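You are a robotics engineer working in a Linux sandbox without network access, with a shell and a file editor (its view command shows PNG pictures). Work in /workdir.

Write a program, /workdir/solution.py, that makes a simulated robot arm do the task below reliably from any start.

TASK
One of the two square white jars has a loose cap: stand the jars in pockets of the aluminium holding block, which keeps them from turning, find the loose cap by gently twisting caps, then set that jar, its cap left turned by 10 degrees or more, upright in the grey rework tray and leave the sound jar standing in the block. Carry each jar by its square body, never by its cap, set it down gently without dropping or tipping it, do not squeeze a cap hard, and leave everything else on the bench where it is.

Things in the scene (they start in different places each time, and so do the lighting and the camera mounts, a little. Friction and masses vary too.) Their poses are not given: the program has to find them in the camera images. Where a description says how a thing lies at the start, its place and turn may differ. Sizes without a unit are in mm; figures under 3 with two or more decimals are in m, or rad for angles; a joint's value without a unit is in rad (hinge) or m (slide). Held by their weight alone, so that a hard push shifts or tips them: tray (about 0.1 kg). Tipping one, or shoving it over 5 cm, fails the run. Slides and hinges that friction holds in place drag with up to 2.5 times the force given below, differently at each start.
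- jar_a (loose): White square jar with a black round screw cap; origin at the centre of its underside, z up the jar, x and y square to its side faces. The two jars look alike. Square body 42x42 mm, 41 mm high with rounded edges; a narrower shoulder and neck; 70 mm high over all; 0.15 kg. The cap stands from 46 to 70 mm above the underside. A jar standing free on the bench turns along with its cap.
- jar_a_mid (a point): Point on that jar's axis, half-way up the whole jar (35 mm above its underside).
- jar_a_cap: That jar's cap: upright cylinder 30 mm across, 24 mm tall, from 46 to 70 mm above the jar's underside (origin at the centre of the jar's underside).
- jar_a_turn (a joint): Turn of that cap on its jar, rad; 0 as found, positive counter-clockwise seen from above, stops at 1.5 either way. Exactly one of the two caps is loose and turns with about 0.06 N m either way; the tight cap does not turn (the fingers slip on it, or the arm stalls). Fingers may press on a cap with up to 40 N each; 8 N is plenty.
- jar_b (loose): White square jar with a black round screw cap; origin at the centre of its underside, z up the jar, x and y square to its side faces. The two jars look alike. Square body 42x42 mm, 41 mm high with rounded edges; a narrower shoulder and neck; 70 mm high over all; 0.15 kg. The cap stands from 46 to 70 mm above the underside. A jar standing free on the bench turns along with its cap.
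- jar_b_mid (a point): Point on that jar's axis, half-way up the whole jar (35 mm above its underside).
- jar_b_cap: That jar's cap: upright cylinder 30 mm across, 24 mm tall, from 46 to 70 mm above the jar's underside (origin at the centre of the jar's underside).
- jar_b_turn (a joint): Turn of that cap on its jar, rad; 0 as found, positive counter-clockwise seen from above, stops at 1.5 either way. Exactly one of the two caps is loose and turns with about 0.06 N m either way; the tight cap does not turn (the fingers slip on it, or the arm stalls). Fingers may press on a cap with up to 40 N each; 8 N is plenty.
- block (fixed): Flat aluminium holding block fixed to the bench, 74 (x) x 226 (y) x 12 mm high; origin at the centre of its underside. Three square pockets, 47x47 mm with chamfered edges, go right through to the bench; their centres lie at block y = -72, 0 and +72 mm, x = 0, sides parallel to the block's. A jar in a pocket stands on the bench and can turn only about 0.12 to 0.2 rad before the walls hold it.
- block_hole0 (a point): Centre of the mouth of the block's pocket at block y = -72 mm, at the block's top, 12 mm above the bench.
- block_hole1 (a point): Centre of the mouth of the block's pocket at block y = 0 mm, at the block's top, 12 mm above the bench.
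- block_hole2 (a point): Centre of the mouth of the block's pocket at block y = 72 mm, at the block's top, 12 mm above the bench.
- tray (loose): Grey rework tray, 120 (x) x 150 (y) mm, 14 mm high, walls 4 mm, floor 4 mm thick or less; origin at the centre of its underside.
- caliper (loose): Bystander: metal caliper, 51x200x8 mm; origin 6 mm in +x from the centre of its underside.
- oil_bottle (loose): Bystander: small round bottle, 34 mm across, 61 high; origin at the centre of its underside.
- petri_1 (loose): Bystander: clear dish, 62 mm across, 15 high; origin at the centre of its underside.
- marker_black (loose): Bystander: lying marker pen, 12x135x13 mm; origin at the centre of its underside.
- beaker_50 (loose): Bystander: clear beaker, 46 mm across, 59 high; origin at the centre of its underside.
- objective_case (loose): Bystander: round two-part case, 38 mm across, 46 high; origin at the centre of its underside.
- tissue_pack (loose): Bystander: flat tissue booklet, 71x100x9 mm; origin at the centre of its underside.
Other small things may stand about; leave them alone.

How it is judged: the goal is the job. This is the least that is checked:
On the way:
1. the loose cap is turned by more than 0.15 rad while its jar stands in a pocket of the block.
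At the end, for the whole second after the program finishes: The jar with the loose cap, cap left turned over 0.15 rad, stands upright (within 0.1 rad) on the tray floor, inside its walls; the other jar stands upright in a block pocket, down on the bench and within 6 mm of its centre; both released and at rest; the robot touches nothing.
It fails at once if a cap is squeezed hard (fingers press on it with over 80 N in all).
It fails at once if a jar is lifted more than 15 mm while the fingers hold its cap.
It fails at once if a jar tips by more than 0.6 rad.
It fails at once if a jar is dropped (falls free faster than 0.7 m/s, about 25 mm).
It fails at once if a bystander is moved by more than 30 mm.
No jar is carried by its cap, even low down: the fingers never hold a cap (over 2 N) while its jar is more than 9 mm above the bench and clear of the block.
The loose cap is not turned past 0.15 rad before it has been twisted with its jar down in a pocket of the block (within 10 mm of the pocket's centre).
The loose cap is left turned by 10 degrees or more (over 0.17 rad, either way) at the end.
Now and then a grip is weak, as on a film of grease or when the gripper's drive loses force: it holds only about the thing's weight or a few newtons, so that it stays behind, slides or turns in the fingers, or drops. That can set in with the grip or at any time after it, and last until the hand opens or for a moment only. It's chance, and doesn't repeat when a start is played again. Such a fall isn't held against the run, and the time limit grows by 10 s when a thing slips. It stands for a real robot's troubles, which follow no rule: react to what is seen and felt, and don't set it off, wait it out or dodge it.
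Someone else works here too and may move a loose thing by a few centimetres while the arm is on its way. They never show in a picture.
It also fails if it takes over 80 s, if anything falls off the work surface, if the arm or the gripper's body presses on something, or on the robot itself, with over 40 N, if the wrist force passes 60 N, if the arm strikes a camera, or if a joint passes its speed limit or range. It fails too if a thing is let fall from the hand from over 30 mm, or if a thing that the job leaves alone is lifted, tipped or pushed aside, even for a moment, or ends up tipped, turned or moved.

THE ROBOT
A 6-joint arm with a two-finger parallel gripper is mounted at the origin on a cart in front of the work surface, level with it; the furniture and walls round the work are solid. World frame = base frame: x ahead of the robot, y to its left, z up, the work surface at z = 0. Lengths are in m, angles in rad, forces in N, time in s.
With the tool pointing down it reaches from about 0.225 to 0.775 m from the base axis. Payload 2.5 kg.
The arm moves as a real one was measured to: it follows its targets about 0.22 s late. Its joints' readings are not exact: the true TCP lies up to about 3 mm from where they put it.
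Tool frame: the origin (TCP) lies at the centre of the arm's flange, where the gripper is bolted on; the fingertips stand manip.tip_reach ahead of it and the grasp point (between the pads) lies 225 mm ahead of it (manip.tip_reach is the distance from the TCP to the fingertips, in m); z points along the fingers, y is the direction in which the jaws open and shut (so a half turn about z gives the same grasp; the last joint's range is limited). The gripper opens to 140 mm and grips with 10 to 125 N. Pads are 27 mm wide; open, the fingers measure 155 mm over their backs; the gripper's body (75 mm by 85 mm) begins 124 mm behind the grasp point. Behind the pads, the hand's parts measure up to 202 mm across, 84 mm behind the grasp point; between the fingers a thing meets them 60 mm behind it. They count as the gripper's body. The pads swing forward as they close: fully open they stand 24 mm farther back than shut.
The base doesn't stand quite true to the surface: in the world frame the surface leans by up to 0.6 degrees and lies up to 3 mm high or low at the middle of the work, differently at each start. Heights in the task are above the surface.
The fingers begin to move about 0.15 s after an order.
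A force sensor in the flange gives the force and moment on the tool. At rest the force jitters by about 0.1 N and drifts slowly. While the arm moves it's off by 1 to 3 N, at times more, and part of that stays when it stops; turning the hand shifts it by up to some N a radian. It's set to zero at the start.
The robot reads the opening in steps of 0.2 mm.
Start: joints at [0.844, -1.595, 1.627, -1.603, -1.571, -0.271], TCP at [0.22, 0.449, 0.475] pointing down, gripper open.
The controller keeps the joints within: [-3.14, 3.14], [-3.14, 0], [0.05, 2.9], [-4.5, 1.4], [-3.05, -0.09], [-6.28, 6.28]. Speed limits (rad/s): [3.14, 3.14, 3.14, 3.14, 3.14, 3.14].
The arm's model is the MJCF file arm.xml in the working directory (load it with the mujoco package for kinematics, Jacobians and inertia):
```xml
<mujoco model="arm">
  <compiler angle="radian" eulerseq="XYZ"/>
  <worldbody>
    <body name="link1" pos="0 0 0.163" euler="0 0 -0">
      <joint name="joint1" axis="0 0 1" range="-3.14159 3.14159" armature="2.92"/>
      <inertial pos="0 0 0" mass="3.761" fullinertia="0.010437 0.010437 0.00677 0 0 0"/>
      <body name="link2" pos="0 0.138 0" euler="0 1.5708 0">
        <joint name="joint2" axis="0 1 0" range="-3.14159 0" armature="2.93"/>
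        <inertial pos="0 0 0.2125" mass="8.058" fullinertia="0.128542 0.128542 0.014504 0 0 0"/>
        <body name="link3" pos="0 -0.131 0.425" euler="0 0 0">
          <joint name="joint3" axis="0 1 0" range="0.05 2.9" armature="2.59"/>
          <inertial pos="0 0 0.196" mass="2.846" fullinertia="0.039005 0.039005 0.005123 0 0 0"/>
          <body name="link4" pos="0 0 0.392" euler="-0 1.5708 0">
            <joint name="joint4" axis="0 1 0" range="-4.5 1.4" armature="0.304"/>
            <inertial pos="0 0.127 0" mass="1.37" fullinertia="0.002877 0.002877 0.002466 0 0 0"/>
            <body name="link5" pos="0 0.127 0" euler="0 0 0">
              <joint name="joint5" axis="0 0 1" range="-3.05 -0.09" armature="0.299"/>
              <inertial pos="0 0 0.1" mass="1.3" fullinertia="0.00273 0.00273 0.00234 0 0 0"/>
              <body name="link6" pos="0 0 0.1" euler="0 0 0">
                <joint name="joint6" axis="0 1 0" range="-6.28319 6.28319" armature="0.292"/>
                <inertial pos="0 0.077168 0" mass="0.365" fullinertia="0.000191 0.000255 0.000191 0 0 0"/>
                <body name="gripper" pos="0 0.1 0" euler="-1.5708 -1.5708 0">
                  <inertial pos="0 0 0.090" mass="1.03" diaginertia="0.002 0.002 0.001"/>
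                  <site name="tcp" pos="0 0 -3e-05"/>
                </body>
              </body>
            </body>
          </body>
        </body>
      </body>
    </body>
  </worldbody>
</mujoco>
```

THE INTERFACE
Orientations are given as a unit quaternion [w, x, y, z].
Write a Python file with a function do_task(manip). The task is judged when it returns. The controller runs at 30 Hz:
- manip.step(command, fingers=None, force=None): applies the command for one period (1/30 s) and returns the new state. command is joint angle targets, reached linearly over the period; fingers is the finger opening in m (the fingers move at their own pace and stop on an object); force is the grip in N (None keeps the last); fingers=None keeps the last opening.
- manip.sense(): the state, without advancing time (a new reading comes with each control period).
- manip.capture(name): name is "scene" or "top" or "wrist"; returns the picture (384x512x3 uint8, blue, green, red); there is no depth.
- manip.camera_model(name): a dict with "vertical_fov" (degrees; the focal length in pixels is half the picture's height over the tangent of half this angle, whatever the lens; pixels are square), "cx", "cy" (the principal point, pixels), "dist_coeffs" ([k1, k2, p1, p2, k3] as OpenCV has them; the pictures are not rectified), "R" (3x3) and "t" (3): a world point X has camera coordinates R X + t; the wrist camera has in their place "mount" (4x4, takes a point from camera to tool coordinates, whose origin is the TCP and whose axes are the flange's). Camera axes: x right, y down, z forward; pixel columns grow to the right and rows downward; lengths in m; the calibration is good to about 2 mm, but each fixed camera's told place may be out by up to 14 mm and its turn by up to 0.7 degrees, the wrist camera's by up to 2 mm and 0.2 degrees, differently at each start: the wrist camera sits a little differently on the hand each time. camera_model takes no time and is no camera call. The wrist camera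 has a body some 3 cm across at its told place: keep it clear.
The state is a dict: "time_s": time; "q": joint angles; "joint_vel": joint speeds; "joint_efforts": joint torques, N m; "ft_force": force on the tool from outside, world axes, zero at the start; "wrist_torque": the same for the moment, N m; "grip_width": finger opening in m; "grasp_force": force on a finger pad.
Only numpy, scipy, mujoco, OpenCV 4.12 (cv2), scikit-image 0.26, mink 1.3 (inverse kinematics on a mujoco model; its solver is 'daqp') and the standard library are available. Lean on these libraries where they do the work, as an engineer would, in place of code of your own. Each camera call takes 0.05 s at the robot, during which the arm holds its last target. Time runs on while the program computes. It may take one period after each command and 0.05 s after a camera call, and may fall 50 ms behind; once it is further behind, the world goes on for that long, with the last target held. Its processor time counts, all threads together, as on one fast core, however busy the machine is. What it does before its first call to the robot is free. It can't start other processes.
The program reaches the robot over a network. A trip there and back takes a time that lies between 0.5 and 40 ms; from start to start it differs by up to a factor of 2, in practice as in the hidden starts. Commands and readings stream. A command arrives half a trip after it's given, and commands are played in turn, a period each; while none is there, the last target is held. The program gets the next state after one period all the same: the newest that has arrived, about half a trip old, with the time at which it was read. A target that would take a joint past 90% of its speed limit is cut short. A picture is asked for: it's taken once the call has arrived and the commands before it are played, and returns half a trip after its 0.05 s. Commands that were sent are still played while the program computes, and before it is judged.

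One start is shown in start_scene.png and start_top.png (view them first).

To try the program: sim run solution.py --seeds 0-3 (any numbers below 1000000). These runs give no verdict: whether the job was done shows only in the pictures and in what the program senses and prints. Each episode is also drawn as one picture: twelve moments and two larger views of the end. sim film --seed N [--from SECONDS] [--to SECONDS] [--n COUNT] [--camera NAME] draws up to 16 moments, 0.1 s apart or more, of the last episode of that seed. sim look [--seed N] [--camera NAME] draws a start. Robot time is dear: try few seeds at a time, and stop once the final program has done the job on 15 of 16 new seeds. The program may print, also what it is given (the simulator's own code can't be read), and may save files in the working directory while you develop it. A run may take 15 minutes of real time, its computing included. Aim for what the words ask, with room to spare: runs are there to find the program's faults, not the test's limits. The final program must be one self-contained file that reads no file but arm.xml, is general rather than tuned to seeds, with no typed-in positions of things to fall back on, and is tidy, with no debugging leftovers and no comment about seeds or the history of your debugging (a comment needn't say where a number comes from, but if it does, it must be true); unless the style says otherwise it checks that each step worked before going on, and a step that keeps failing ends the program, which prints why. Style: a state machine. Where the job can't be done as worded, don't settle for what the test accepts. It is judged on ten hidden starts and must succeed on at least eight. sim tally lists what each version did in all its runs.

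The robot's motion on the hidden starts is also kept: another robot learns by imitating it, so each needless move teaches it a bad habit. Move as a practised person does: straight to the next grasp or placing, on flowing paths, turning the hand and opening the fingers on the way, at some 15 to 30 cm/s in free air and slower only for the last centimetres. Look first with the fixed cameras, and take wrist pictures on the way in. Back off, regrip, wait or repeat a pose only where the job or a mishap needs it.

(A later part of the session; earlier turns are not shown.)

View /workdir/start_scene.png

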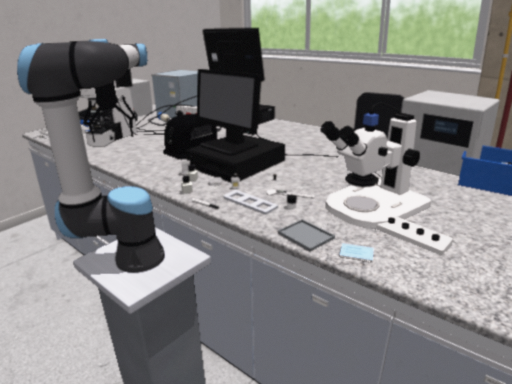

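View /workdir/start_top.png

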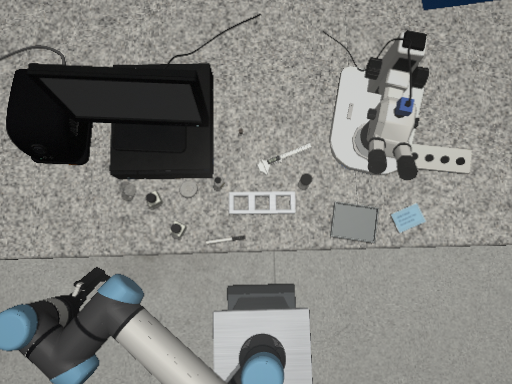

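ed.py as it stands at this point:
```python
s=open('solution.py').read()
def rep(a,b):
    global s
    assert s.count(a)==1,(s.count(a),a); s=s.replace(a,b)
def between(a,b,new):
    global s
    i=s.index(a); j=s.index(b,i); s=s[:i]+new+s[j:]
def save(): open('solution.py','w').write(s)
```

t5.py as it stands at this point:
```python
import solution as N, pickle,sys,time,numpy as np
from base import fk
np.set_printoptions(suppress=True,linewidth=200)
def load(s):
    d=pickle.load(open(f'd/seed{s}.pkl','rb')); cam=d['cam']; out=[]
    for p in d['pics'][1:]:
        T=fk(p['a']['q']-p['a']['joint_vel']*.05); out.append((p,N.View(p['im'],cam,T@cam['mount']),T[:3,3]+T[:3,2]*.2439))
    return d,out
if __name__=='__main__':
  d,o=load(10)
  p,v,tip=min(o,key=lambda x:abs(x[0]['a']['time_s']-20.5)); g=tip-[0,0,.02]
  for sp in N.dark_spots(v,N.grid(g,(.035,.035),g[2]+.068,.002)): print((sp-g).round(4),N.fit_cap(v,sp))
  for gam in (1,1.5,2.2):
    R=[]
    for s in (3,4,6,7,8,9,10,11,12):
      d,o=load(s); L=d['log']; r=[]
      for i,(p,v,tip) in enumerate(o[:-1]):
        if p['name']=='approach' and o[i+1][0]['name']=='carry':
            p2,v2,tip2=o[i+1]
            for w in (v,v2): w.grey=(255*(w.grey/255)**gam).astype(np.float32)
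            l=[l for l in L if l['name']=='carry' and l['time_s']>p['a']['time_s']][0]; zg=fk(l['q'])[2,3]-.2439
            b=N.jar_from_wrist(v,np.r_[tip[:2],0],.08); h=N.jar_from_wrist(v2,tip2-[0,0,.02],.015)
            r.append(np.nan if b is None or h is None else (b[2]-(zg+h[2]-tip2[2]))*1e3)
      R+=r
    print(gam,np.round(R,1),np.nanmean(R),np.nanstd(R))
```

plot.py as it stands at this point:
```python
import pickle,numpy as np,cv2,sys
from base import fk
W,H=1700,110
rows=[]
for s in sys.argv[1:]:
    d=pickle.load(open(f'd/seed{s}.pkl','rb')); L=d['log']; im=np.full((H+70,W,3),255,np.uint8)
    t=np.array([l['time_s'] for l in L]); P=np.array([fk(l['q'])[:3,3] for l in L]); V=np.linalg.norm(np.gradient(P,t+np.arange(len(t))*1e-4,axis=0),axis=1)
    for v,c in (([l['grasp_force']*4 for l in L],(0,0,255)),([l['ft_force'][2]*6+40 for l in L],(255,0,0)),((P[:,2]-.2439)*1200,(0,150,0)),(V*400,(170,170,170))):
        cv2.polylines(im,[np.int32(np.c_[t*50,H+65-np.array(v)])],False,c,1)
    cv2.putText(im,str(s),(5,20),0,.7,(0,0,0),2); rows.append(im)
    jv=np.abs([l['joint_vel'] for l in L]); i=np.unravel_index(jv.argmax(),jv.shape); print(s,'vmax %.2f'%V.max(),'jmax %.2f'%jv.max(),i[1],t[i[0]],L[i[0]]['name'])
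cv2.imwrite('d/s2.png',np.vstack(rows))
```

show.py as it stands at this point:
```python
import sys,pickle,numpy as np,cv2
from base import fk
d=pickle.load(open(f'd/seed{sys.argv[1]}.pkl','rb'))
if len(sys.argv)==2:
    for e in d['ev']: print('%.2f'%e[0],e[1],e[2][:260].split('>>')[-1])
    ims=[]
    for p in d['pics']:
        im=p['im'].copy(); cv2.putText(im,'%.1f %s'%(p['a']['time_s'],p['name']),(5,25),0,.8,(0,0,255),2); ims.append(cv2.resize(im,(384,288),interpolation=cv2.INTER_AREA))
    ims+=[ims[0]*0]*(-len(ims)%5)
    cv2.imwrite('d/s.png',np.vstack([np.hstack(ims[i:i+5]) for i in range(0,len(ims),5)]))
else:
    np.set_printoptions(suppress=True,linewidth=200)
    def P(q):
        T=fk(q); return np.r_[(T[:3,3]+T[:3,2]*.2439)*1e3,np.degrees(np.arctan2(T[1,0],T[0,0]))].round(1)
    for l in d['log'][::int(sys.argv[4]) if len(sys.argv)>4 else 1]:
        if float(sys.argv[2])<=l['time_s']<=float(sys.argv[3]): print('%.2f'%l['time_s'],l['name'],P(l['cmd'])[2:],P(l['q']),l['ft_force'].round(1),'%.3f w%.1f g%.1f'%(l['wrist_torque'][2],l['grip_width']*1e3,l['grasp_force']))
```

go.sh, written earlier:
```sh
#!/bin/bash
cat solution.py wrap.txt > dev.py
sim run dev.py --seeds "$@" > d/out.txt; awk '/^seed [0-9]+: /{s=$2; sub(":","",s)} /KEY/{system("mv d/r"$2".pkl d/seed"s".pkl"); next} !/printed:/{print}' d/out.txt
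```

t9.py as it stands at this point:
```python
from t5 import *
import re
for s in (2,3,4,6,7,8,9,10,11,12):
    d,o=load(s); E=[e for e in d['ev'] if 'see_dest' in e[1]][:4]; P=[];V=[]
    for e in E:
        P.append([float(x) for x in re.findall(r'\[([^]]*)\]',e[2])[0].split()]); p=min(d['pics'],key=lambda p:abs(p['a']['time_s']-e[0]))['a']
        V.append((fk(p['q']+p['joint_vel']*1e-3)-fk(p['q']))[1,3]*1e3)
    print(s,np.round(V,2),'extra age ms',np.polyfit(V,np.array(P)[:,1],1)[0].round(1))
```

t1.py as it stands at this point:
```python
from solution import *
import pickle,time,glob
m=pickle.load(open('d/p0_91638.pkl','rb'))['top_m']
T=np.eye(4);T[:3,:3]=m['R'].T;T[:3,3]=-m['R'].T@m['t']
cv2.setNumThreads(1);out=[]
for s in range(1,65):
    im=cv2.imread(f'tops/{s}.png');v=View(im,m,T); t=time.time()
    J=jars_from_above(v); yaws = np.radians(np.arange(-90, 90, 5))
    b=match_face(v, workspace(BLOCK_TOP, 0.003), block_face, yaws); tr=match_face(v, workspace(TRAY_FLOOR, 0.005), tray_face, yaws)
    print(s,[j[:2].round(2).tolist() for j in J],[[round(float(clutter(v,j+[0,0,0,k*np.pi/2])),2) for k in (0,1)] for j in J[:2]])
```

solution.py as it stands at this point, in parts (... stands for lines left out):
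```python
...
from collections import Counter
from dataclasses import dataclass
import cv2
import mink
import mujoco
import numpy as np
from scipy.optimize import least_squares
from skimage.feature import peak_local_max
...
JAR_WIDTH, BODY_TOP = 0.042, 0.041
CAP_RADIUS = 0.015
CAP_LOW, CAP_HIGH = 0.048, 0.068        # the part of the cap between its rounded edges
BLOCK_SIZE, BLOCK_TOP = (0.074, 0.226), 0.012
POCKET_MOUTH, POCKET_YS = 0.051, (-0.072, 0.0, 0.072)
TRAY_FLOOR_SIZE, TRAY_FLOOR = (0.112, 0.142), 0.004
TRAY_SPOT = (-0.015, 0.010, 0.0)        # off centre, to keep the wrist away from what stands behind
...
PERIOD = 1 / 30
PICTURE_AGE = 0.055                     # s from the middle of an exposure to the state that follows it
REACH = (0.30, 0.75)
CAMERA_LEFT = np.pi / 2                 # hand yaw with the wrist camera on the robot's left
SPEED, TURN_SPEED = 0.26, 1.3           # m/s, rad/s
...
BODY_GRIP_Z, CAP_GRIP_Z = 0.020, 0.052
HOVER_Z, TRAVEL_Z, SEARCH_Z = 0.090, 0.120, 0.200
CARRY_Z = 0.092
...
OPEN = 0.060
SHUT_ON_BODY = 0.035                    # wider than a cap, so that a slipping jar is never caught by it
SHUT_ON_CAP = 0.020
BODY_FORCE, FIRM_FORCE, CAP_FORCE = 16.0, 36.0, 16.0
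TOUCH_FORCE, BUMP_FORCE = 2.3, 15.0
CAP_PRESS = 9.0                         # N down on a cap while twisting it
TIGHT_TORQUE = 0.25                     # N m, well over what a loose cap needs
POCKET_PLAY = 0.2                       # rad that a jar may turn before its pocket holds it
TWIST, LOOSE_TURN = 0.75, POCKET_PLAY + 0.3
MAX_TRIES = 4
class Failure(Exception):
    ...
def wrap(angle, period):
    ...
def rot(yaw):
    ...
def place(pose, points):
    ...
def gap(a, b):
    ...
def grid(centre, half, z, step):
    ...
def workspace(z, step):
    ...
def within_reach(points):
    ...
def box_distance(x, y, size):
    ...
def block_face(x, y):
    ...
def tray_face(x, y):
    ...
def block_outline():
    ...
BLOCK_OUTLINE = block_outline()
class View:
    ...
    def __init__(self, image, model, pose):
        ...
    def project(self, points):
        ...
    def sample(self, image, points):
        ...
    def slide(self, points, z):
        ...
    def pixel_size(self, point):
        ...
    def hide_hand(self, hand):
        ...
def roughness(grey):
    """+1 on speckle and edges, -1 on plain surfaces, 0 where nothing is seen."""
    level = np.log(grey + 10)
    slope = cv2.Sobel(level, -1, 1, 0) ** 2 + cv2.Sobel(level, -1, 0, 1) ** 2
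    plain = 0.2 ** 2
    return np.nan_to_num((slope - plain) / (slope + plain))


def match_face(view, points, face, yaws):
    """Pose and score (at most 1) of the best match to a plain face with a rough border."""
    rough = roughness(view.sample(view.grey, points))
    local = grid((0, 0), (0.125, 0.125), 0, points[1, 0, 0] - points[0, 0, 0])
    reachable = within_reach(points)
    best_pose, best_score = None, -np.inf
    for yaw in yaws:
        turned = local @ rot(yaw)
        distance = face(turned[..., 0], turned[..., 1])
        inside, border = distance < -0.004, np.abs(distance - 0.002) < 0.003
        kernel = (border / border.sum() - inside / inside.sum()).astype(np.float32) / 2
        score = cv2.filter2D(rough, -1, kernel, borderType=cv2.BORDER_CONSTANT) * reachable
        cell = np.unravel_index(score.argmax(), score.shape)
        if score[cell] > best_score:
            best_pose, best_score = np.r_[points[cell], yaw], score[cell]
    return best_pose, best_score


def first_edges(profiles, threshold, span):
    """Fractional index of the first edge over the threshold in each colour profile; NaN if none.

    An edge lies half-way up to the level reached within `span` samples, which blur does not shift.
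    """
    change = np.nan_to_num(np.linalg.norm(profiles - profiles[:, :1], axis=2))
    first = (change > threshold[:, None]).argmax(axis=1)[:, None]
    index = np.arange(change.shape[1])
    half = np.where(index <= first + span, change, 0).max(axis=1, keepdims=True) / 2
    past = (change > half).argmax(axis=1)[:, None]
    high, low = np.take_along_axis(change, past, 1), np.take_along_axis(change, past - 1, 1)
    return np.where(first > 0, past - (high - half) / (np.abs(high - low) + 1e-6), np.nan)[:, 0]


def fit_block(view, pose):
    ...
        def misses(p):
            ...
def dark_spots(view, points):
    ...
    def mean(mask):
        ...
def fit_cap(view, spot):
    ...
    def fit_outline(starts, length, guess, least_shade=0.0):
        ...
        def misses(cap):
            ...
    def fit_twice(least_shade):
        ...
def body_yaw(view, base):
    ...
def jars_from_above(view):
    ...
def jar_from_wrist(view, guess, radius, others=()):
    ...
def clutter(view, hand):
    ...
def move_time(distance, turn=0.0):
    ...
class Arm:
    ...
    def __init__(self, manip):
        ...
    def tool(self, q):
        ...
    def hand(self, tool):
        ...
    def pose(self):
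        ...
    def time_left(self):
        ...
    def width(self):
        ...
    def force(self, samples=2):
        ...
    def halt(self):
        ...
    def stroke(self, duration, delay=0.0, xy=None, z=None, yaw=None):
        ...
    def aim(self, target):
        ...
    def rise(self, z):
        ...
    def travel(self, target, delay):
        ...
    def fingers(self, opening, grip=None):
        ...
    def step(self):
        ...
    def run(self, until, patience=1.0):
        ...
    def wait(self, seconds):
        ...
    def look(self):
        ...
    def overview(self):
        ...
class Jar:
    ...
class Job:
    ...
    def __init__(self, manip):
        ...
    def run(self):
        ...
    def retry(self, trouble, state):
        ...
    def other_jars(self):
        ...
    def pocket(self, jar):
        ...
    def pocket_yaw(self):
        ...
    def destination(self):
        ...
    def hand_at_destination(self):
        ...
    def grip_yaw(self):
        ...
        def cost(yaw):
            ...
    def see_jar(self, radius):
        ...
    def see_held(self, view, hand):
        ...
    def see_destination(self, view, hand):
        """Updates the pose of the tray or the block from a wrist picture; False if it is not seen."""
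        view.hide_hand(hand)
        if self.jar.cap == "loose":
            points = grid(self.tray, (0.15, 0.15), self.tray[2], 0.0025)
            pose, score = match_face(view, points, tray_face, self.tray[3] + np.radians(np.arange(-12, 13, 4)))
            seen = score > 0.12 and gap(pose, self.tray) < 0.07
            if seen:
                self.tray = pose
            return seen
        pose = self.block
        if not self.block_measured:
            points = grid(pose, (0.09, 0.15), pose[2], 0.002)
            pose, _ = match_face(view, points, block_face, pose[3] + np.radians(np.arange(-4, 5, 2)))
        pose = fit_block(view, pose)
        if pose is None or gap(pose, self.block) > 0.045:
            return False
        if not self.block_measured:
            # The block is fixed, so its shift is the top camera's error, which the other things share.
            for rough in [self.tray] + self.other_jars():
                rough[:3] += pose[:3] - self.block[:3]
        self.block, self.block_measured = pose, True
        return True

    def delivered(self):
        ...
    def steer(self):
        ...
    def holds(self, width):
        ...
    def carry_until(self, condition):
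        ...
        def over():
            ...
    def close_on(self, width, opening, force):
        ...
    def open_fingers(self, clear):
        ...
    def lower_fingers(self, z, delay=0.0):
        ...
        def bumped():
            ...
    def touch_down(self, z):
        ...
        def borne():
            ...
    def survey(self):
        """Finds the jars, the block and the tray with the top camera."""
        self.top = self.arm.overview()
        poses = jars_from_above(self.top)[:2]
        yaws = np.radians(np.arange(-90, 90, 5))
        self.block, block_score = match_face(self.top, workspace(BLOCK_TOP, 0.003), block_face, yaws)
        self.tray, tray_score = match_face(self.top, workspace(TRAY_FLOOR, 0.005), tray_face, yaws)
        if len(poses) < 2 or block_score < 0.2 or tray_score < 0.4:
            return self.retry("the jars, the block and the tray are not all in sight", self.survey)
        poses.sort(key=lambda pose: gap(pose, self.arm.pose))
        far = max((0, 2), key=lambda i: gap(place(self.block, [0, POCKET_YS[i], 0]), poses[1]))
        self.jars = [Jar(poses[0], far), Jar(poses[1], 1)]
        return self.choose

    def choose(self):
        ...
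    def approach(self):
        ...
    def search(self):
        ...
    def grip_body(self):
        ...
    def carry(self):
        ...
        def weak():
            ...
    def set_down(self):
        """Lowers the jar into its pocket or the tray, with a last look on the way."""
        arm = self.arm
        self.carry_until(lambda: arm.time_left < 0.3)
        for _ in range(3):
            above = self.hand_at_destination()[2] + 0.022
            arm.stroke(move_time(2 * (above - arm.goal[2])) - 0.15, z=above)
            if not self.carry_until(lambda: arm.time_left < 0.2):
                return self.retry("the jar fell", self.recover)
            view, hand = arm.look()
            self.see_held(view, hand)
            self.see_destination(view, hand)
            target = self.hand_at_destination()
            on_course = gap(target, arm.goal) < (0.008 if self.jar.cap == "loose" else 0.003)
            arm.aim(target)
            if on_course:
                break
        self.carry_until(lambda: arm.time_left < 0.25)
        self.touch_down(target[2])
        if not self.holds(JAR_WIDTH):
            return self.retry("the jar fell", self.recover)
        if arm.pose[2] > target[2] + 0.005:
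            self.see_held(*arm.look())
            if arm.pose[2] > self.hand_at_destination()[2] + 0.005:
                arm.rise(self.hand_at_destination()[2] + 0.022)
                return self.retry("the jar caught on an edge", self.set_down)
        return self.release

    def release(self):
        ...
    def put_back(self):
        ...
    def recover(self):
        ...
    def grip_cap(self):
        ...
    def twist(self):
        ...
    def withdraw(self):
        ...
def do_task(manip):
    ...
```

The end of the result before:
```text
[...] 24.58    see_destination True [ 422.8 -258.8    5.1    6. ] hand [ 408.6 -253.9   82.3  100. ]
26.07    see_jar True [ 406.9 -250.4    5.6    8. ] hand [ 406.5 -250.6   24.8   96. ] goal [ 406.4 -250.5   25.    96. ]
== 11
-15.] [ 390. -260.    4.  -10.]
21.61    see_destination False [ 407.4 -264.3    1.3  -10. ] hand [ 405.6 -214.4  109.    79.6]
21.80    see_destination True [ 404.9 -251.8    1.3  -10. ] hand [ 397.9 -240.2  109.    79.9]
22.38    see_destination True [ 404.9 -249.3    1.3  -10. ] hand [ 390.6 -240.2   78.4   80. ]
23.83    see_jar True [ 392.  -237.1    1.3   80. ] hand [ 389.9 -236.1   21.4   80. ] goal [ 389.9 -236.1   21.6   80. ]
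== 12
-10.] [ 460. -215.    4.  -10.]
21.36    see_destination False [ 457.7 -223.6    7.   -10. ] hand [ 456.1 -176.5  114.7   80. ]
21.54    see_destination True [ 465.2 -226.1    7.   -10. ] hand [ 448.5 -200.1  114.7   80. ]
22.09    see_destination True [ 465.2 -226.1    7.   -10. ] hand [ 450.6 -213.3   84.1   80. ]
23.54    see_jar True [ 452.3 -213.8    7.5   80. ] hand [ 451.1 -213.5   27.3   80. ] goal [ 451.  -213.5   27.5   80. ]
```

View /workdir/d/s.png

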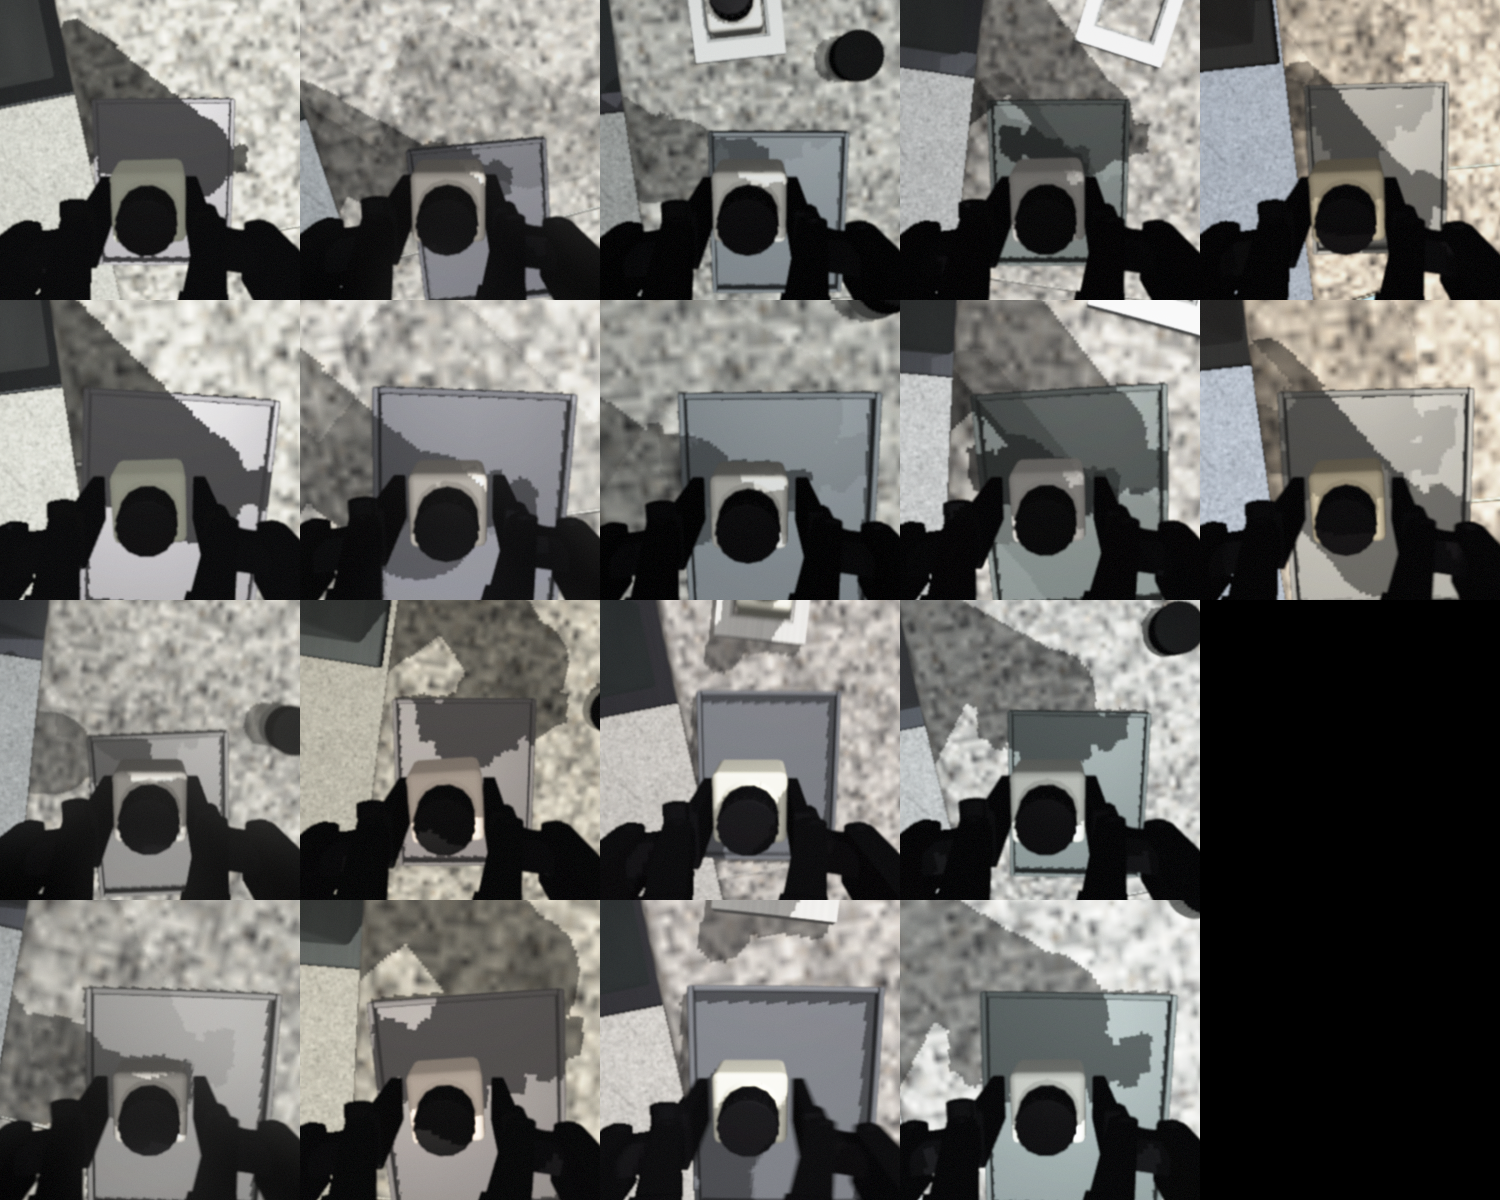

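```bash
cd /workdir; python - <<'E'
from ed import *
between("def match_face","def first_edges",'''def match_face(view, points, allowed, face, yaws):
    """Pose and score (below 1) of the best match, at an allowed point, to a plain face with a rough border."""
    grey = view.sample(view.grey, points)
    local = grid((0, 0), (0.125, 0.125), 0, points[1, 0, 0] - points[0, 0, 0])

    def template(yaw):
        turned = local @ rot(yaw)
        distance = face(turned[..., 0], turned[..., 1])
        inside, border = distance < -0.004, np.abs(distance - 0.002) < 0.003
        return (border / border.sum() - inside / inside.sum()) / 2

    def correlate(image, kernel):
        return cv2.filter2D(image.astype(np.float32), -1, kernel.astype(np.float32), borderType=cv2.BORDER_CONSTANT)

    rough = roughness(grey)
    weight = allowed / (correlate(np.isfinite(grey), np.abs(template(np.median(yaws)))) + 0.15)
    best_pose, best_score = None, -np.inf
    for yaw in yaws:
        score = correlate(rough, template(yaw)) * weight
        cell = np.unravel_index(score.argmax(), score.shape)
        if score[cell] > best_score:
            best_pose, best_score = np.r_[points[cell], yaw], score[cell]
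    return best_pose, best_score


def face_from_above(view, face, z, step):
    """Pose and score of a face anywhere within reach in the top camera's picture."""
    points = workspace(z, step)
    return match_face(view, points, within_reach(points), face, np.radians(np.arange(-90, 90, 5)))


def face_from_wrist(view, face, guess, radius, turn):
    """Pose and score of a face within a distance and a turn of its guessed pose."""
    points = grid(guess, (radius + 0.07, radius + 0.115), guess[2], 0.002)
    near = np.linalg.norm(points - guess[:3], axis=2) < radius
    return match_face(view, points, near, face, guess[3] + np.linspace(-turn, turn, 5))


''')
between("            points = grid(self.tray, (0.15","        pose = fit_block(view, pose)",'''            pose, score = face_from_wrist(view, tray_face, self.tray, 0.06, 0.2)
            if score > 0.25 and gap(pose, self.tray) > 0.007:
                self.tray = pose
            return score > 0.25
        pose = self.block
        if not self.block_measured:
            pose, _ = face_from_wrist(view, block_face, pose, 0.045, 0.07)
''')
rep("if pose is None or gap(pose, self.block) > 0.045:","if pose is None:")
between("        yaws = np.radians(np.arange(-90, 90, 5))\n        self.block","        if len(poses) < 2",'''        self.block, block_score = face_from_above(self.top, block_face, BLOCK_TOP, 0.003)
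        self.tray, tray_score = face_from_above(self.top, tray_face, TRAY_FLOOR, 0.005)
''')
rep("block_score < 0.2 or","block_score < 0.17 or")
rep('''            on_course = gap(target, arm.goal) < (0.008 if self.jar.cap == "loose" else 0.003)''','''            on_course = gap(target, arm.goal) < (0.012 if self.jar.cap == "loose" else 0.003)''')
save()
E
cat > t11.py <<'E'
from t5 import *
import re,cv2
cv2.setNumThreads(1)
for s in sys.argv[1:]:
    d,o=load(s); t0=[e[0] for e in d['ev'] if e[1]=='grip_body'][-1]; E=[e for e in d['ev'] if 'see_dest' in e[1] and e[0]>t0]
    pose=np.array([float(x) for x in re.findall(r'\[([^]]*)\]',E[-1][2])[0].split()])/[1e3,1e3,1e3,57.3]; r=''
    for e in E:
        p,v,tip=min(o,key=lambda x:abs(x[0]['a']['time_s']-e[0])); T=fk(p['a']['q']); v.hide_hand(np.r_[tip,np.arctan2(T[1,0],T[0,0])])
        t=time.time(); q,sc=N.face_from_wrist(v,N.tray_face,pose+[-.015,0,0,0],.06,.2); r+=f' | {((q-pose)[:2]*1e3).round()} {sc:.2f} {time.time()-t:.3f}'
    print(s,r)
E
python t11.py 2 3 4 6 7 8 9 10 11 12
python - <<'E'
from solution import *
import pickle
m=pickle.load(open('d/p0_91638.pkl','rb'))['top_m']
T=np.eye(4);T[:3,:3]=m['R'].T;T[:3,3]=-m['R'].T@m['t']
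A=[]
for s in range(1,65):
    v=View(cv2.imread(f'tops/{s}.png'),m,T); b=face_from_above(v,block_face,.012,.003); t=face_from_above(v,tray_face,.004,.005); A.append(np.r_[b[0],b[1],t[0],t[1]])
print(np.min(A,0).round(2),np.max(A,0).round(2),sep='\n')
E
```

```text
2  | [ 1. -4.] 0.46 0.020 | [ 1. -2.] 0.63 0.014 | [ 1. -2.] 0.64 0.013
3  | [3. 0.] 0.32 0.014 | [-3. -2.] 0.46 0.013 | [-3. -2.] 0.46 0.013
4  | [-5.  2.] 0.48 0.014 | [-1. -2.] 0.57 0.013
6  | [-1. -2.] 0.44 0.013 | [ 1. -4.] 0.56 0.013
7  | [-1.  2.] 0.40 0.013 | [1. 2.] 0.43 0.013 | [1. 2.] 0.45 0.013
8  | [ 1. -2.] 0.42 0.014 | [ 1. -2.] 0.44 0.013 | [ 1. -2.] 0.50 0.013 | [3. 0.] 0.47 0.013
9  | [-3. -4.] 0.42 0.014 | [ 1. -2.] 0.51 0.013
10  | [5. 0.] 0.36 0.014 | [ 3. -2.] 0.44 0.015 | [ 3. -2.] 0.49 0.015 | [ 3. -2.] 0.50 0.013
11  | [ -1. -10.] 0.43 0.014 | [ -1. -10.] 0.60 0.013 | [-1. -6.] 0.60 0.013
12  | [-3.  0.] 0.37 0.013 | [ 1. -2.] 0.52 0.013 | [ 1. -2.] 0.53 0.013
[ 0.39 -0.05  0.01 -0.44  0.28  0.36 -0.35  0.   -0.35  0.55]
[ 0.52  0.12  0.01  0.26  0.47  0.48 -0.2   0.    0.26  0.7 ]
```

```bash
cd /workdir; ./go.sh 100-107 | grep -v drawn; python plot.py 100 101 102 103 104 105 106 107 >/dev/null
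```

View /workdir/d/s2.png

```text
seed 100: ran (7.08 s, 0.92 s of it while the program computed)
  peaks (forces smoothed over 0.04 s; joint_speed as a share of its limit): {'wrist_N': 1.21, 'joint_speed': 0.36}
    2.1 s: the jar is not where it was seen
    3.1 s: no upright jar is in sight
    4.0 s: no upright jar is in sight
    4.9 s: no upright jar is in sight
    stopped: no upright jar is in sight, 4 times
seed 101: ran (23.57 s, 0.41 s of it while the program computed)
  peaks (forces smoothed over 0.04 s; joint_speed as a share of its limit): {'wrist_N': 18.63, 'joint_speed': 0.63}
    17.0 s: the cap in pocket 1 is loose
    done: the jar with the loose cap is in the tray, and the sound one is in the block
    scores [0.41, 0.67, 0.54, 0.4, 0.52] twisted [0.0, 0.65] touch [1.3, 3.8, 2.2]
seed 102: ran (27.68 s, 0.42 s of it while the program computed)
  peaks (forces smoothed over 0.04 s; joint_speed as a share of its limit): {'wrist_N': 17.19, 'joint_speed': 0.35}; upsets: ['jar_a was moved 26 mm at 1.3 s']
    11.0 s: the jar slipped as it was lifted
    20.7 s: the cap in pocket 1 is loose
    done: the jar with the loose cap is in the tray, and the sound one is in the block
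    scores [0.4, 0.66, 0.65, 0.37, 0.58] twisted [0.0, 0.66] touch [1.3, -6.9, 0.9, 0.4]
seed 103: ran (24.72 s, 0.42 s of it while the program computed)
  peaks (forces smoothed over 0.04 s; joint_speed as a share of its limit): {'wrist_N': 18.59, 'joint_speed': 0.63}; upsets: ['jar_a was moved 18 mm at 2.2 s']
    15.1 s: the cap in pocket 1 is tight
    18.3 s: the cap in pocket 0 is loose
    done: the jar with the loose cap is in the tray, and the sound one is in the block
    scores [0.39, 0.66, 0.64, 0.37, 0.55] twisted [0.68, 0.03] touch [2.3, 1.7, 1.2]
seed 104: ran (26.07 s, 0.42 s of it while the program computed)
  peaks (forces smoothed over 0.04 s; joint_speed as a share of its limit): {'wrist_N': 16.12, 'joint_speed': 0.55}
    16.4 s: the cap in pocket 1 is tight
    19.6 s: the cap in pocket 0 is loose
    done: the jar with the loose cap is in the tray, and the sound one is in the block
    scores [0.45, 0.67, 0.66, 0.36, 0.48] twisted [0.68, 0.07] touch [0.7, 0.7, 0.4]
seed 105: ran (24.94 s, 0.43 s of it while the program computed)
  peaks (forces smoothed over 0.04 s; joint_speed as a share of its limit): {'wrist_N': 20.64, 'joint_speed': 0.37}; upsets: ['jar_a was moved 29 mm at 1.7 s']
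    15.4 s: the cap in pocket 1 is tight
    18.6 s: the cap in pocket 0 is loose
    done: the jar with the loose cap is in the tray, and the sound one is in the block
    scores [0.43, 0.65, 0.64, 0.37, 0.54] twisted [0.68, 0.02] touch [2.3, 2.5, 2.6]
seed 106: ran (26.25 s, 0.43 s of it while the program computed)
  peaks (forces smoothed over 0.04 s; joint_speed as a share of its limit): {'wrist_N': 14.93, 'joint_speed': 0.36}
    16.5 s: the cap in pocket 1 is tight
    19.7 s: the cap in pocket 0 is loose
    done: the jar with the loose cap is in the tray, and the sound one is in the block
    scores [0.38, 0.66, 0.6, 0.37, 0.5] twisted [0.68, 0.05] touch [2.2, 1.1, 0.6]
seed 107: ran (28.45 s, 0.44 s of it while the program computed)
  peaks (forces smoothed over 0.04 s; joint_speed as a share of its limit): {'wrist_N': 22.82, 'joint_speed': 0.65}
    3.5 s: the jar slipped as it was lifted
    7.1 s: the jar slipped as it was lifted
    21.9 s: the cap in pocket 1 is loose
    done: the jar with the loose cap is in the tray, and the sound one is in the block
    scores [0.42, 0.69, 0.68, 0.42, 0.56] twisted [0.0, 0.66] touch [-8.8, 19.4, 2.3, 2.9, 3.1]
8 run
```

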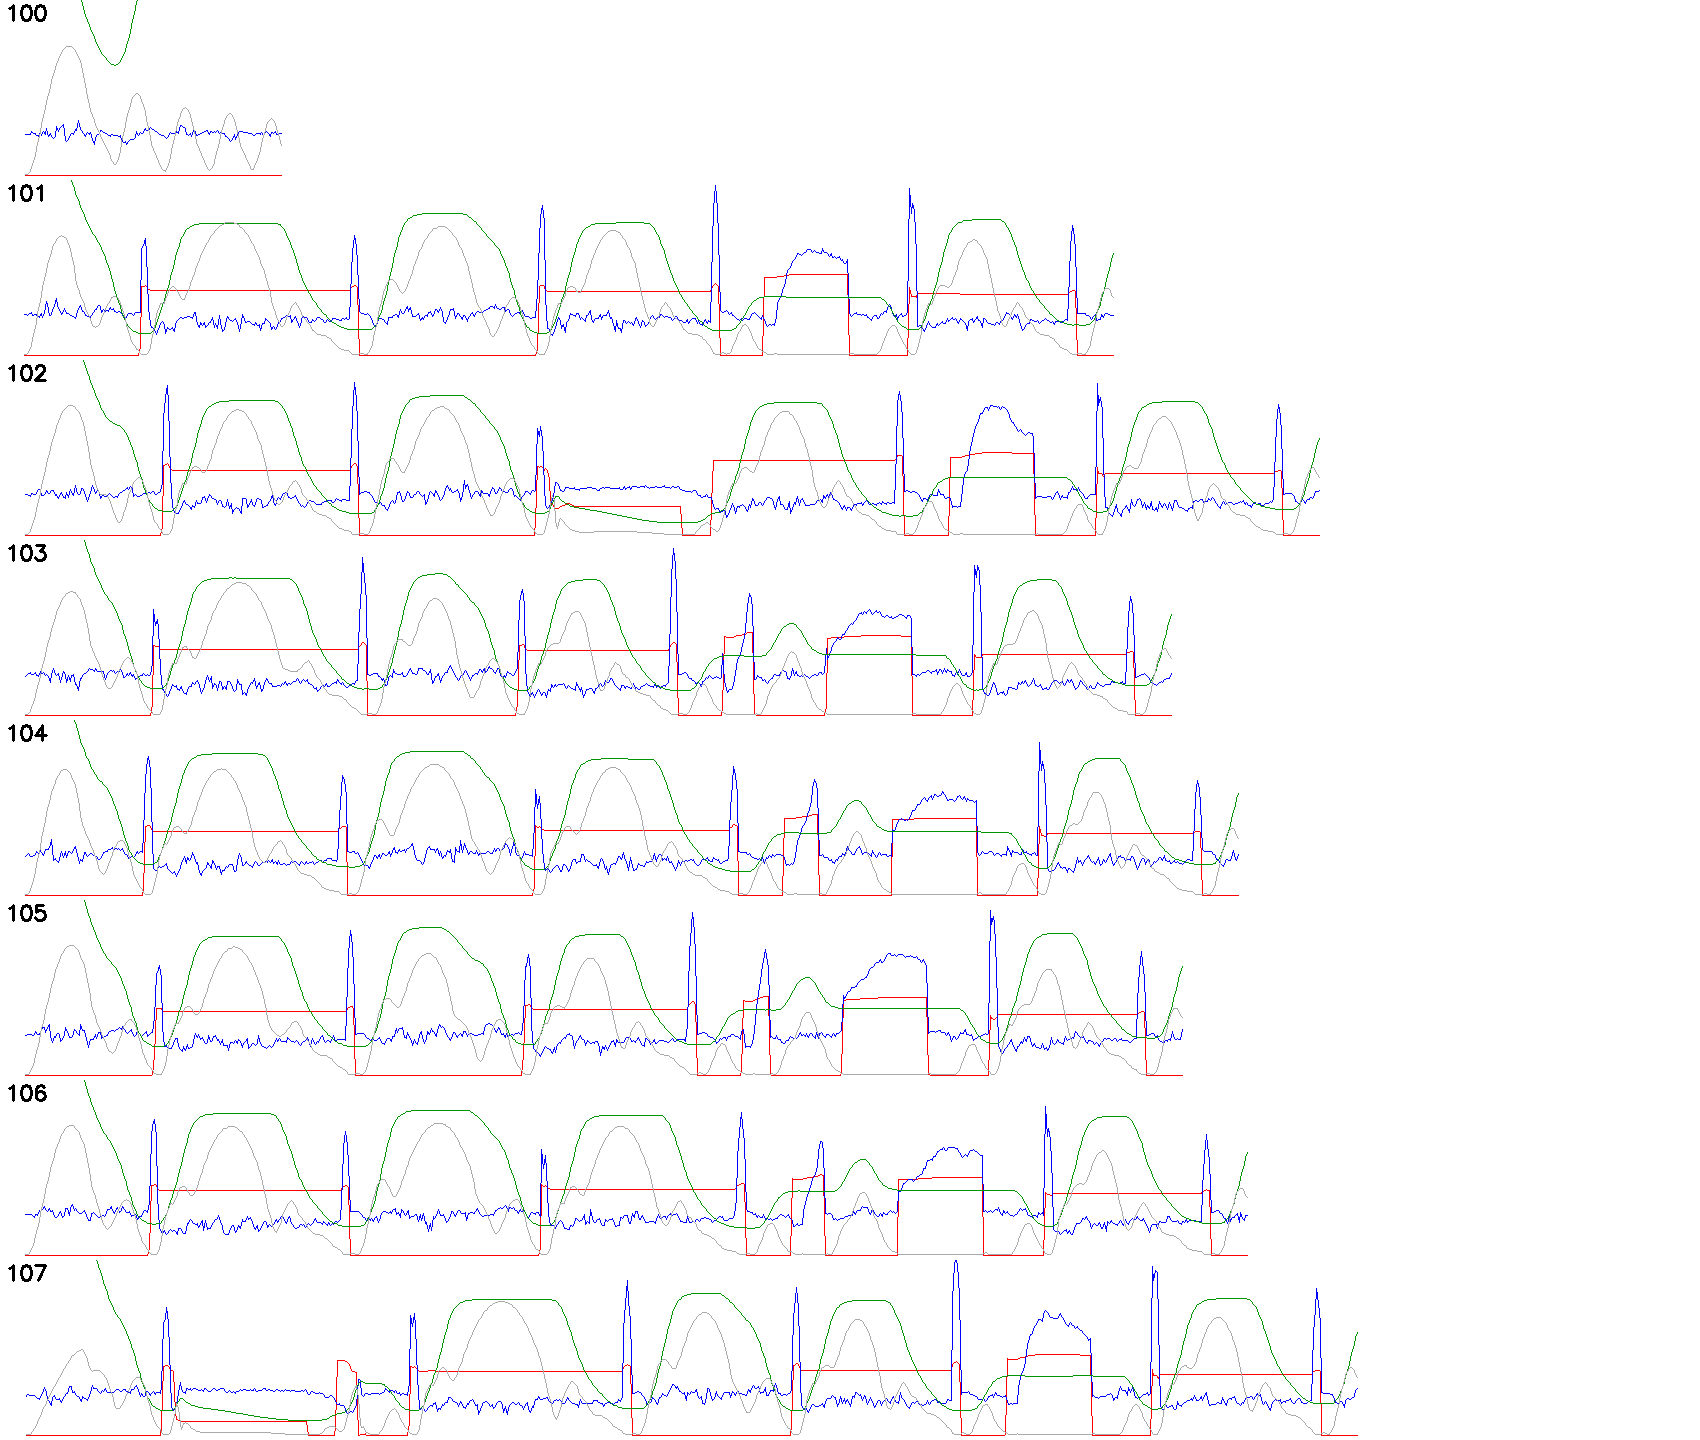

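```bash
cd /workdir; for s in 102 103 105 8 9 3; do python show.py $s | grep -E 'survey  |see_jar' | head -6; echo; done; python show.py 107 | head -28; python show.py 107 5.6 7.4 2; python show.py 100
```

View /workdir/d/s.png

```text
0.00    survey  [array([447.5, 289. ,   0. ,  82. ]), array([529. , 339.9,   0. ,  30. ])] [489.   0.  12. -10.] [ 470. -295.    4.    5.]
1.72    see_jar True [410.5 292.9   0.6  80. ] hand [411.8 315.7 140.5  80.9] goal [447.5 289.   90.   82. ]
2.24    see_jar True [411.1 292.1  -1.3  78. ] hand [419.2 292.5  93.4  80.5] goal [410.5 292.9  90.   80. ]
7.28    see_jar True [461.9 -76.9  -2.5  78. ] hand [460.3 -76.8  17.6  78. ] goal [460.2 -76.7  17.9  78. ]
9.40    see_jar True [514.7 333.5  -3.4  32. ] hand [511.8 290.6 112.4 119.1] goal [516.7 334.   85.8 120. ]
9.72    see_jar True [515.1 334.4  -3.   28. ] hand [515.2 327.3  97.8 120.7] goal [514.7 333.5  85.8 122. ]

0.00    survey  [array([481.3, 467.8,   0. ,  54. ]), array([492.1, 231.9,   0. ,   8. ])] [465.  30.  12.   5.] [ 475. -245.    4.    5.]
1.72    see_jar True [479.7 451.5   2.   52. ] hand [438.6 465.5 141.9 139.1] goal [481.3 467.8  90.  144. ]
2.04    see_jar True [481.7 451.8   0.8  46. ] hand [475.3 462.  105.5 143. ] goal [479.7 451.5  90.  142. ]
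7.44    see_jar True [475.8 -64.9  -0.3   6. ] hand [473.1 -64.1  21.5  96.9] goal [473.  -64.1  21.7  96.9]
9.07    see_jar True [494. 196.  -4.   8.] hand [491.9 168.8 111.8  98. ] goal [493.8 209.2  87.6  98. ]
9.35    see_jar True [494.1 196.   -0.3   8. ] hand [493.6 199.3  98.7  98. ] goal [494.  196.   87.6  98. ]

0.00    survey  [array([479.5, 359.6,   0. ,   6. ]), array([489.4, 263. ,   0. ,  16. ])] [531.   9.  12. -10.] [ 480. -265.    4.    5.]
1.73    see_jar True [465.5 345.1   3.8  10. ] hand [440.3 374.3 138.6  94.2] goal [479.5 359.6  90.   96. ]
2.09    see_jar True [465.9 344.5   2.8   6. ] hand [470.3 354.8 101.   97.6] goal [465.5 345.1  90.  100. ]
7.19    see_jar True [508.6 -78.6   5.3  80. ] hand [505.  -78.4  23.8  81. ] goal [504.9 -78.3  24.1  81. ]
8.97    see_jar True [497.6 266.7   4.4  16. ] hand [483.3 199.3 119.  104.9] goal [478.4 246.3  92.9 106. ]
9.47    see_jar True [498.9 268.6   4.   16. ] hand [492.4 259.3  96.7 106. ] goal [497.6 266.7  92.9 106. ]

0.00    survey  [array([448.3, 414. ,   0. ,  88. ]), array([453., 228.,   0.,  82.])] [453.  36.  12.   5.] [ 410. -345.    4.   -5.]
1.49    see_jar True [456.3 435.1  -3.7  74. ] hand [405.1 421.7 138.6  86. ] goal [448.3 414.   90.   88. ]
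1.95    see_jar True [455.7 435.8  -2.2  72. ] hand [451.3 426.4  95.3  79.8] goal [456.3 435.1  90.   74. ]
7.33    see_jar True [458.9 -29.    1.1   6. ] hand [457.6 -29.   18.2  95.5] goal [457.6 -29.   18.5  95.5]
8.91    see_jar True [453.3 238.   -1.5  80. ] hand [453.8 189.9 116.   82.9] goal [451.7 233.5  91.3  82. ]
9.19    see_jar True [452.9 237.9  -1.5  78. ] hand [452.6 227.4 102.7  81.5] goal [453.3 238.   91.3  80. ]

0.00    survey  [array([457.6, 433.9,   0. ,  46. ]), array([415.9, 268.7,   0. ,  28. ])] [495.  39.  12.   5.] [ 475. -300.    4.   10.]
1.54    see_jar True [423.4 423.3  -0.2  48. ] hand [415.5 437.5 137.9 130.7] goal [457.6 433.9  90.  136. ]
2.03    see_jar True [421.  422.4  -2.   48. ] hand [433.2 426.7  93.7 137.3] goal [423.4 423.3  90.  138. ]
7.23    see_jar True [490.6 -35.7   1.7   6. ] hand [487.7 -36.5  19.1  95.8] goal [487.7 -36.5  19.5  95.8]
8.98    see_jar True [403.4 264.6   1.   26. ] hand [417.4 221.6 115.3  31.2] goal [404.4 264.5  89.9  28. ]
9.28    see_jar True [402.6 265.2  -1.   26. ] hand [406.4 257.3 101.9  27.7] goal [403.4 264.6  89.9  26. ]

0.00    survey  [array([396.2, 282.8,   0. ,  46. ]), array([466.7, 334.9,   0. ,  86. ])] [486.  24.  12.   5.] [ 410. -285.    4.  -10.]
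1.54    see_jar True [398.1 294.7  -3.4  52. ] hand [365.6 313.9 144.7  47.3] goal [396.2 282.8  90.   46. ]
1.82    see_jar True [397.5 295.8  -1.4  50. ] hand [391.5 291.  110.7  47.5] goal [398.1 294.7  90.   52. ]
6.87    see_jar True [494.4 -35.   -1.    6. ] hand [493.2 -36.2  18.7  96.9] goal [493.1 -36.2  18.9  96.9]
8.88    see_jar True [455.6 370.2  -2.   82. ] hand [470.5 304.2 113.1  86.3] goal [466.5 346.4  89.1  86. ]
9.38    see_jar True [454.9 371.8  -1.5  80. ] hand [458.7 362.4  92.2  83.1] goal [455.6 370.2  89.1  82. ]

0.00 survey 
0.00    survey  [array([385.4, 390.7,   0. ,  68. ]), array([412.1, 216.3,   0. ,  34. ])] [480. -36.  12.   0.] [ 470. -325.    4.   15.]
0.00 choose 
0.00 approach 
1.71    see_jar True [383.6 411.7  -2.   72. ] hand [336.5 408.8 175.  142.6] goal [385.4 390.7  90.  158. ]
2.23    see_jar True [383.7 411.7  -0.8  72. ] hand [380.2 409.1 108.5 160.9] goal [383.6 411.7  90.  162. ]
2.23 grip_body 
3.27 carry 
3.50 put_back 
6.00    touch_down -0.008809284214491175 [0.4 3.1 0.6]
6.00 recover 
6.28    see_jar True [384.  413.9  -0.7  72. ] hand [383.9 411.8  12.3 162. ] goal [383.9 411.8  12.3 162. ]
6.28 grip_body 
6.75 carry 
7.10    see_held True [ -0.1  -1.9 -23.5]
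7.10 put_back 
7.17    touch_down 0.019375381174066175 [2.5 3.1 2.6]
7.17 recover 
7.48    see_jar True [383.9 418.6  -0.5  66. ] hand [384.2 414.   42.8 162. ] goal [384.2 414.   42.9 162. ]
7.48 grip_body 
8.22 carry 
8.57    see_held True [  0.1  -2.  -21.5]
10.86    see_held True [  0.6  -2.  -20.6]
10.86    see_destination True [481.8 -20.9  10.2  -1.5] hand [474.3 -73.  112.7  90.5]
10.86 set_down 
11.51    see_held True [  0.4  -1.9 -21.1]
11.51    see_destination True [481.8 -21.3  10.8  -1.5] hand [478.1 -94.2  73.3  88.6]
12.47    touch_down 0.0022942337513411765 [-1.6  2.6 10.9]
5.63 put_back [ 12.3 162. ] [383.9 411.8  12.8 162. ] [0.3 3.5 0.7] 0.175 w41.9 g3.3
5.70 put_back [ 12.3 162. ] [383.9 411.8  12.6 162. ] [0.7 3.1 0.8] 0.175 w41.9 g3.3
5.77 put_back [ 12.3 162. ] [383.9 411.8  12.5 162. ] [0.7 3.1 0.8] 0.178 w41.9 g3.3
5.83 put_back [ 12.3 162. ] [383.9 411.8  12.4 162. ] [0.5 3.1 0.7] 0.185 w41.9 g3.3
5.90 put_back [ 12.3 162. ] [383.9 411.8  12.3 162. ] [0.4 3.3 0.5] 0.182 w41.9 g3.3
5.97 put_back [ 12.3 162. ] [383.9 411.8  12.3 162. ] [0.6 3.4 0.6] 0.170 w41.9 g3.3
6.03 recover [ 12.3 162. ] [383.9 411.8  12.3 162. ] [0.4 3.5 0.7] 0.179 w41.9 g3.3
6.10 recover [ 12.3 162. ] [383.9 411.8  12.3 162. ] [0.6 3.5 0.9] 0.171 w41.9 g3.3
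6.17 recover [ 12.3 162. ] [383.9 411.8  12.3 162. ] [0.9 3.6 0.1] 0.180 w44.1 g0.0
6.23 recover [ 12.3 162. ] [383.9 411.8  12.3 162. ] [0.7 3.8 0.6] 0.168 w58.8 g0.0
6.35 grip_body [ 13. 162.] [383.9 411.8  12.3 162. ] [0.6 3.8 0.3] 0.194 w60.0 g0.0
6.42 grip_body [ 14.8 162. ] [383.9 411.8  12.4 162. ] [0.6 3.7 0.3] 0.175 w60.0 g0.0
6.48 grip_body [ 16.8 162. ] [383.9 412.   12.8 162. ] [ 0.8  3.4 -0.1] 0.173 w60.0 g0.0
6.55 grip_body [ 18.6 162. ] [383.9 412.3  13.8 162. ] [ 0.4  3.5 -0.4] 0.157 w60.0 g0.0
6.62 grip_body [ 19.3 162. ] [383.9 412.7  15.1 162. ] [ 0.9  3.8 -0. ] 0.193 w60.0 g0.0
6.68 grip_body [ 19.3 162. ] [384.  413.2  16.6 162. ] [ 0.8  4.2 -0.6] 0.180 w50.0 g0.0
6.75 grip_body [ 19.3 162. ] [384.1 413.5  17.7 162. ] [ 1.1  4.7 -1.5] 0.186 w41.2 g18.6
6.82 carry [ 22. 162.] [383.9 413.6  18.3 162. ] [ 0.4  3.8 -1.7] 0.179 w41.2 g18.6
6.88 carry [ 29.2 162. ] [383.9 413.7  19.  162. ] [ 0.5  3.8 -2. ] 0.168 w41.2 g18.6
6.95 carry [ 39.9 162. ] [383.8 413.7  20.9 162. ] [ 0.7  3.2 -3. ] 0.168 w41.2 g18.1
7.02 carry [ 52.7 162. ] [383.7 413.7  25.2 162. ] [-0.2  3.7 -2.7] 0.199 w41.2 g16.9
7.13 put_back [ 34.1 162. ] [384.  413.9  38.8 162. ] [ 0.7  4.1 -1.8] 0.190 w40.5 g15.7
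7.20 recover [ 42.9 162. ] [384.7 414.4  45.  162. ] [-0.3  3.8  2.4] 0.177 w35.0 g0.0
7.27 recover [ 42.9 162. ] [384.4 414.2  43.8 162. ] [ 0.6  4.3 -0.3] 0.179 w35.0 g0.2
7.33 recover [ 42.9 162. ] [384.2 414.   43.  162. ] [0.4 3.7 0.3] 0.197 w37.3 g0.0
7.40 recover [ 42.9 162. ] [384.2 414.   42.8 162. ] [0.2 3.7 0. ] 0.194 w53.2 g0.0
0.00 survey 
0.00    survey  [array([471.9, 367.9,   0. ,  82. ]), array([427.7, 216.4,   0. ,  86. ])] [489. -24.  12. -20.] [ 420. -335.    4.   10.]
0.00 choose 
0.00 approach 
1.68    see_jar True [477.  389.6 -20.8  70. ] hand [432.9 381.6 138.   -3.8] goal [471.9 367.9  90.   -8. ]
2.11    see_jar False [477.  389.6 -20.8  70. ] hand [472.5 378.9  96.7 -13.7] goal [477.  389.6  90.  -20. ]
2.11 search 
3.08    see_jar False [477.  389.6 -20.8  70. ] hand [477.3 389.8 194.4 -20. ] goal [477.  389.6 200.  -20. ]
3.08 search 
3.98    see_jar False [477.  389.6 -20.8  70. ] hand [420.  343.  200.4 -20. ] goal [415.  338.9 200.  -20. ]
3.98 search 
4.87    see_jar False [477.  389.6 -20.8  70. ] hand [365.6 298.5 200.3 -20. ] goal [361.  294.9 200.  -20. ]
4.87 search 
5.68    see_jar False [477.  389.6 -20.8  70. ] hand [318.4 259.9 200.3 -20. ] goal [314.1 256.5 200.  -20. ]
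```

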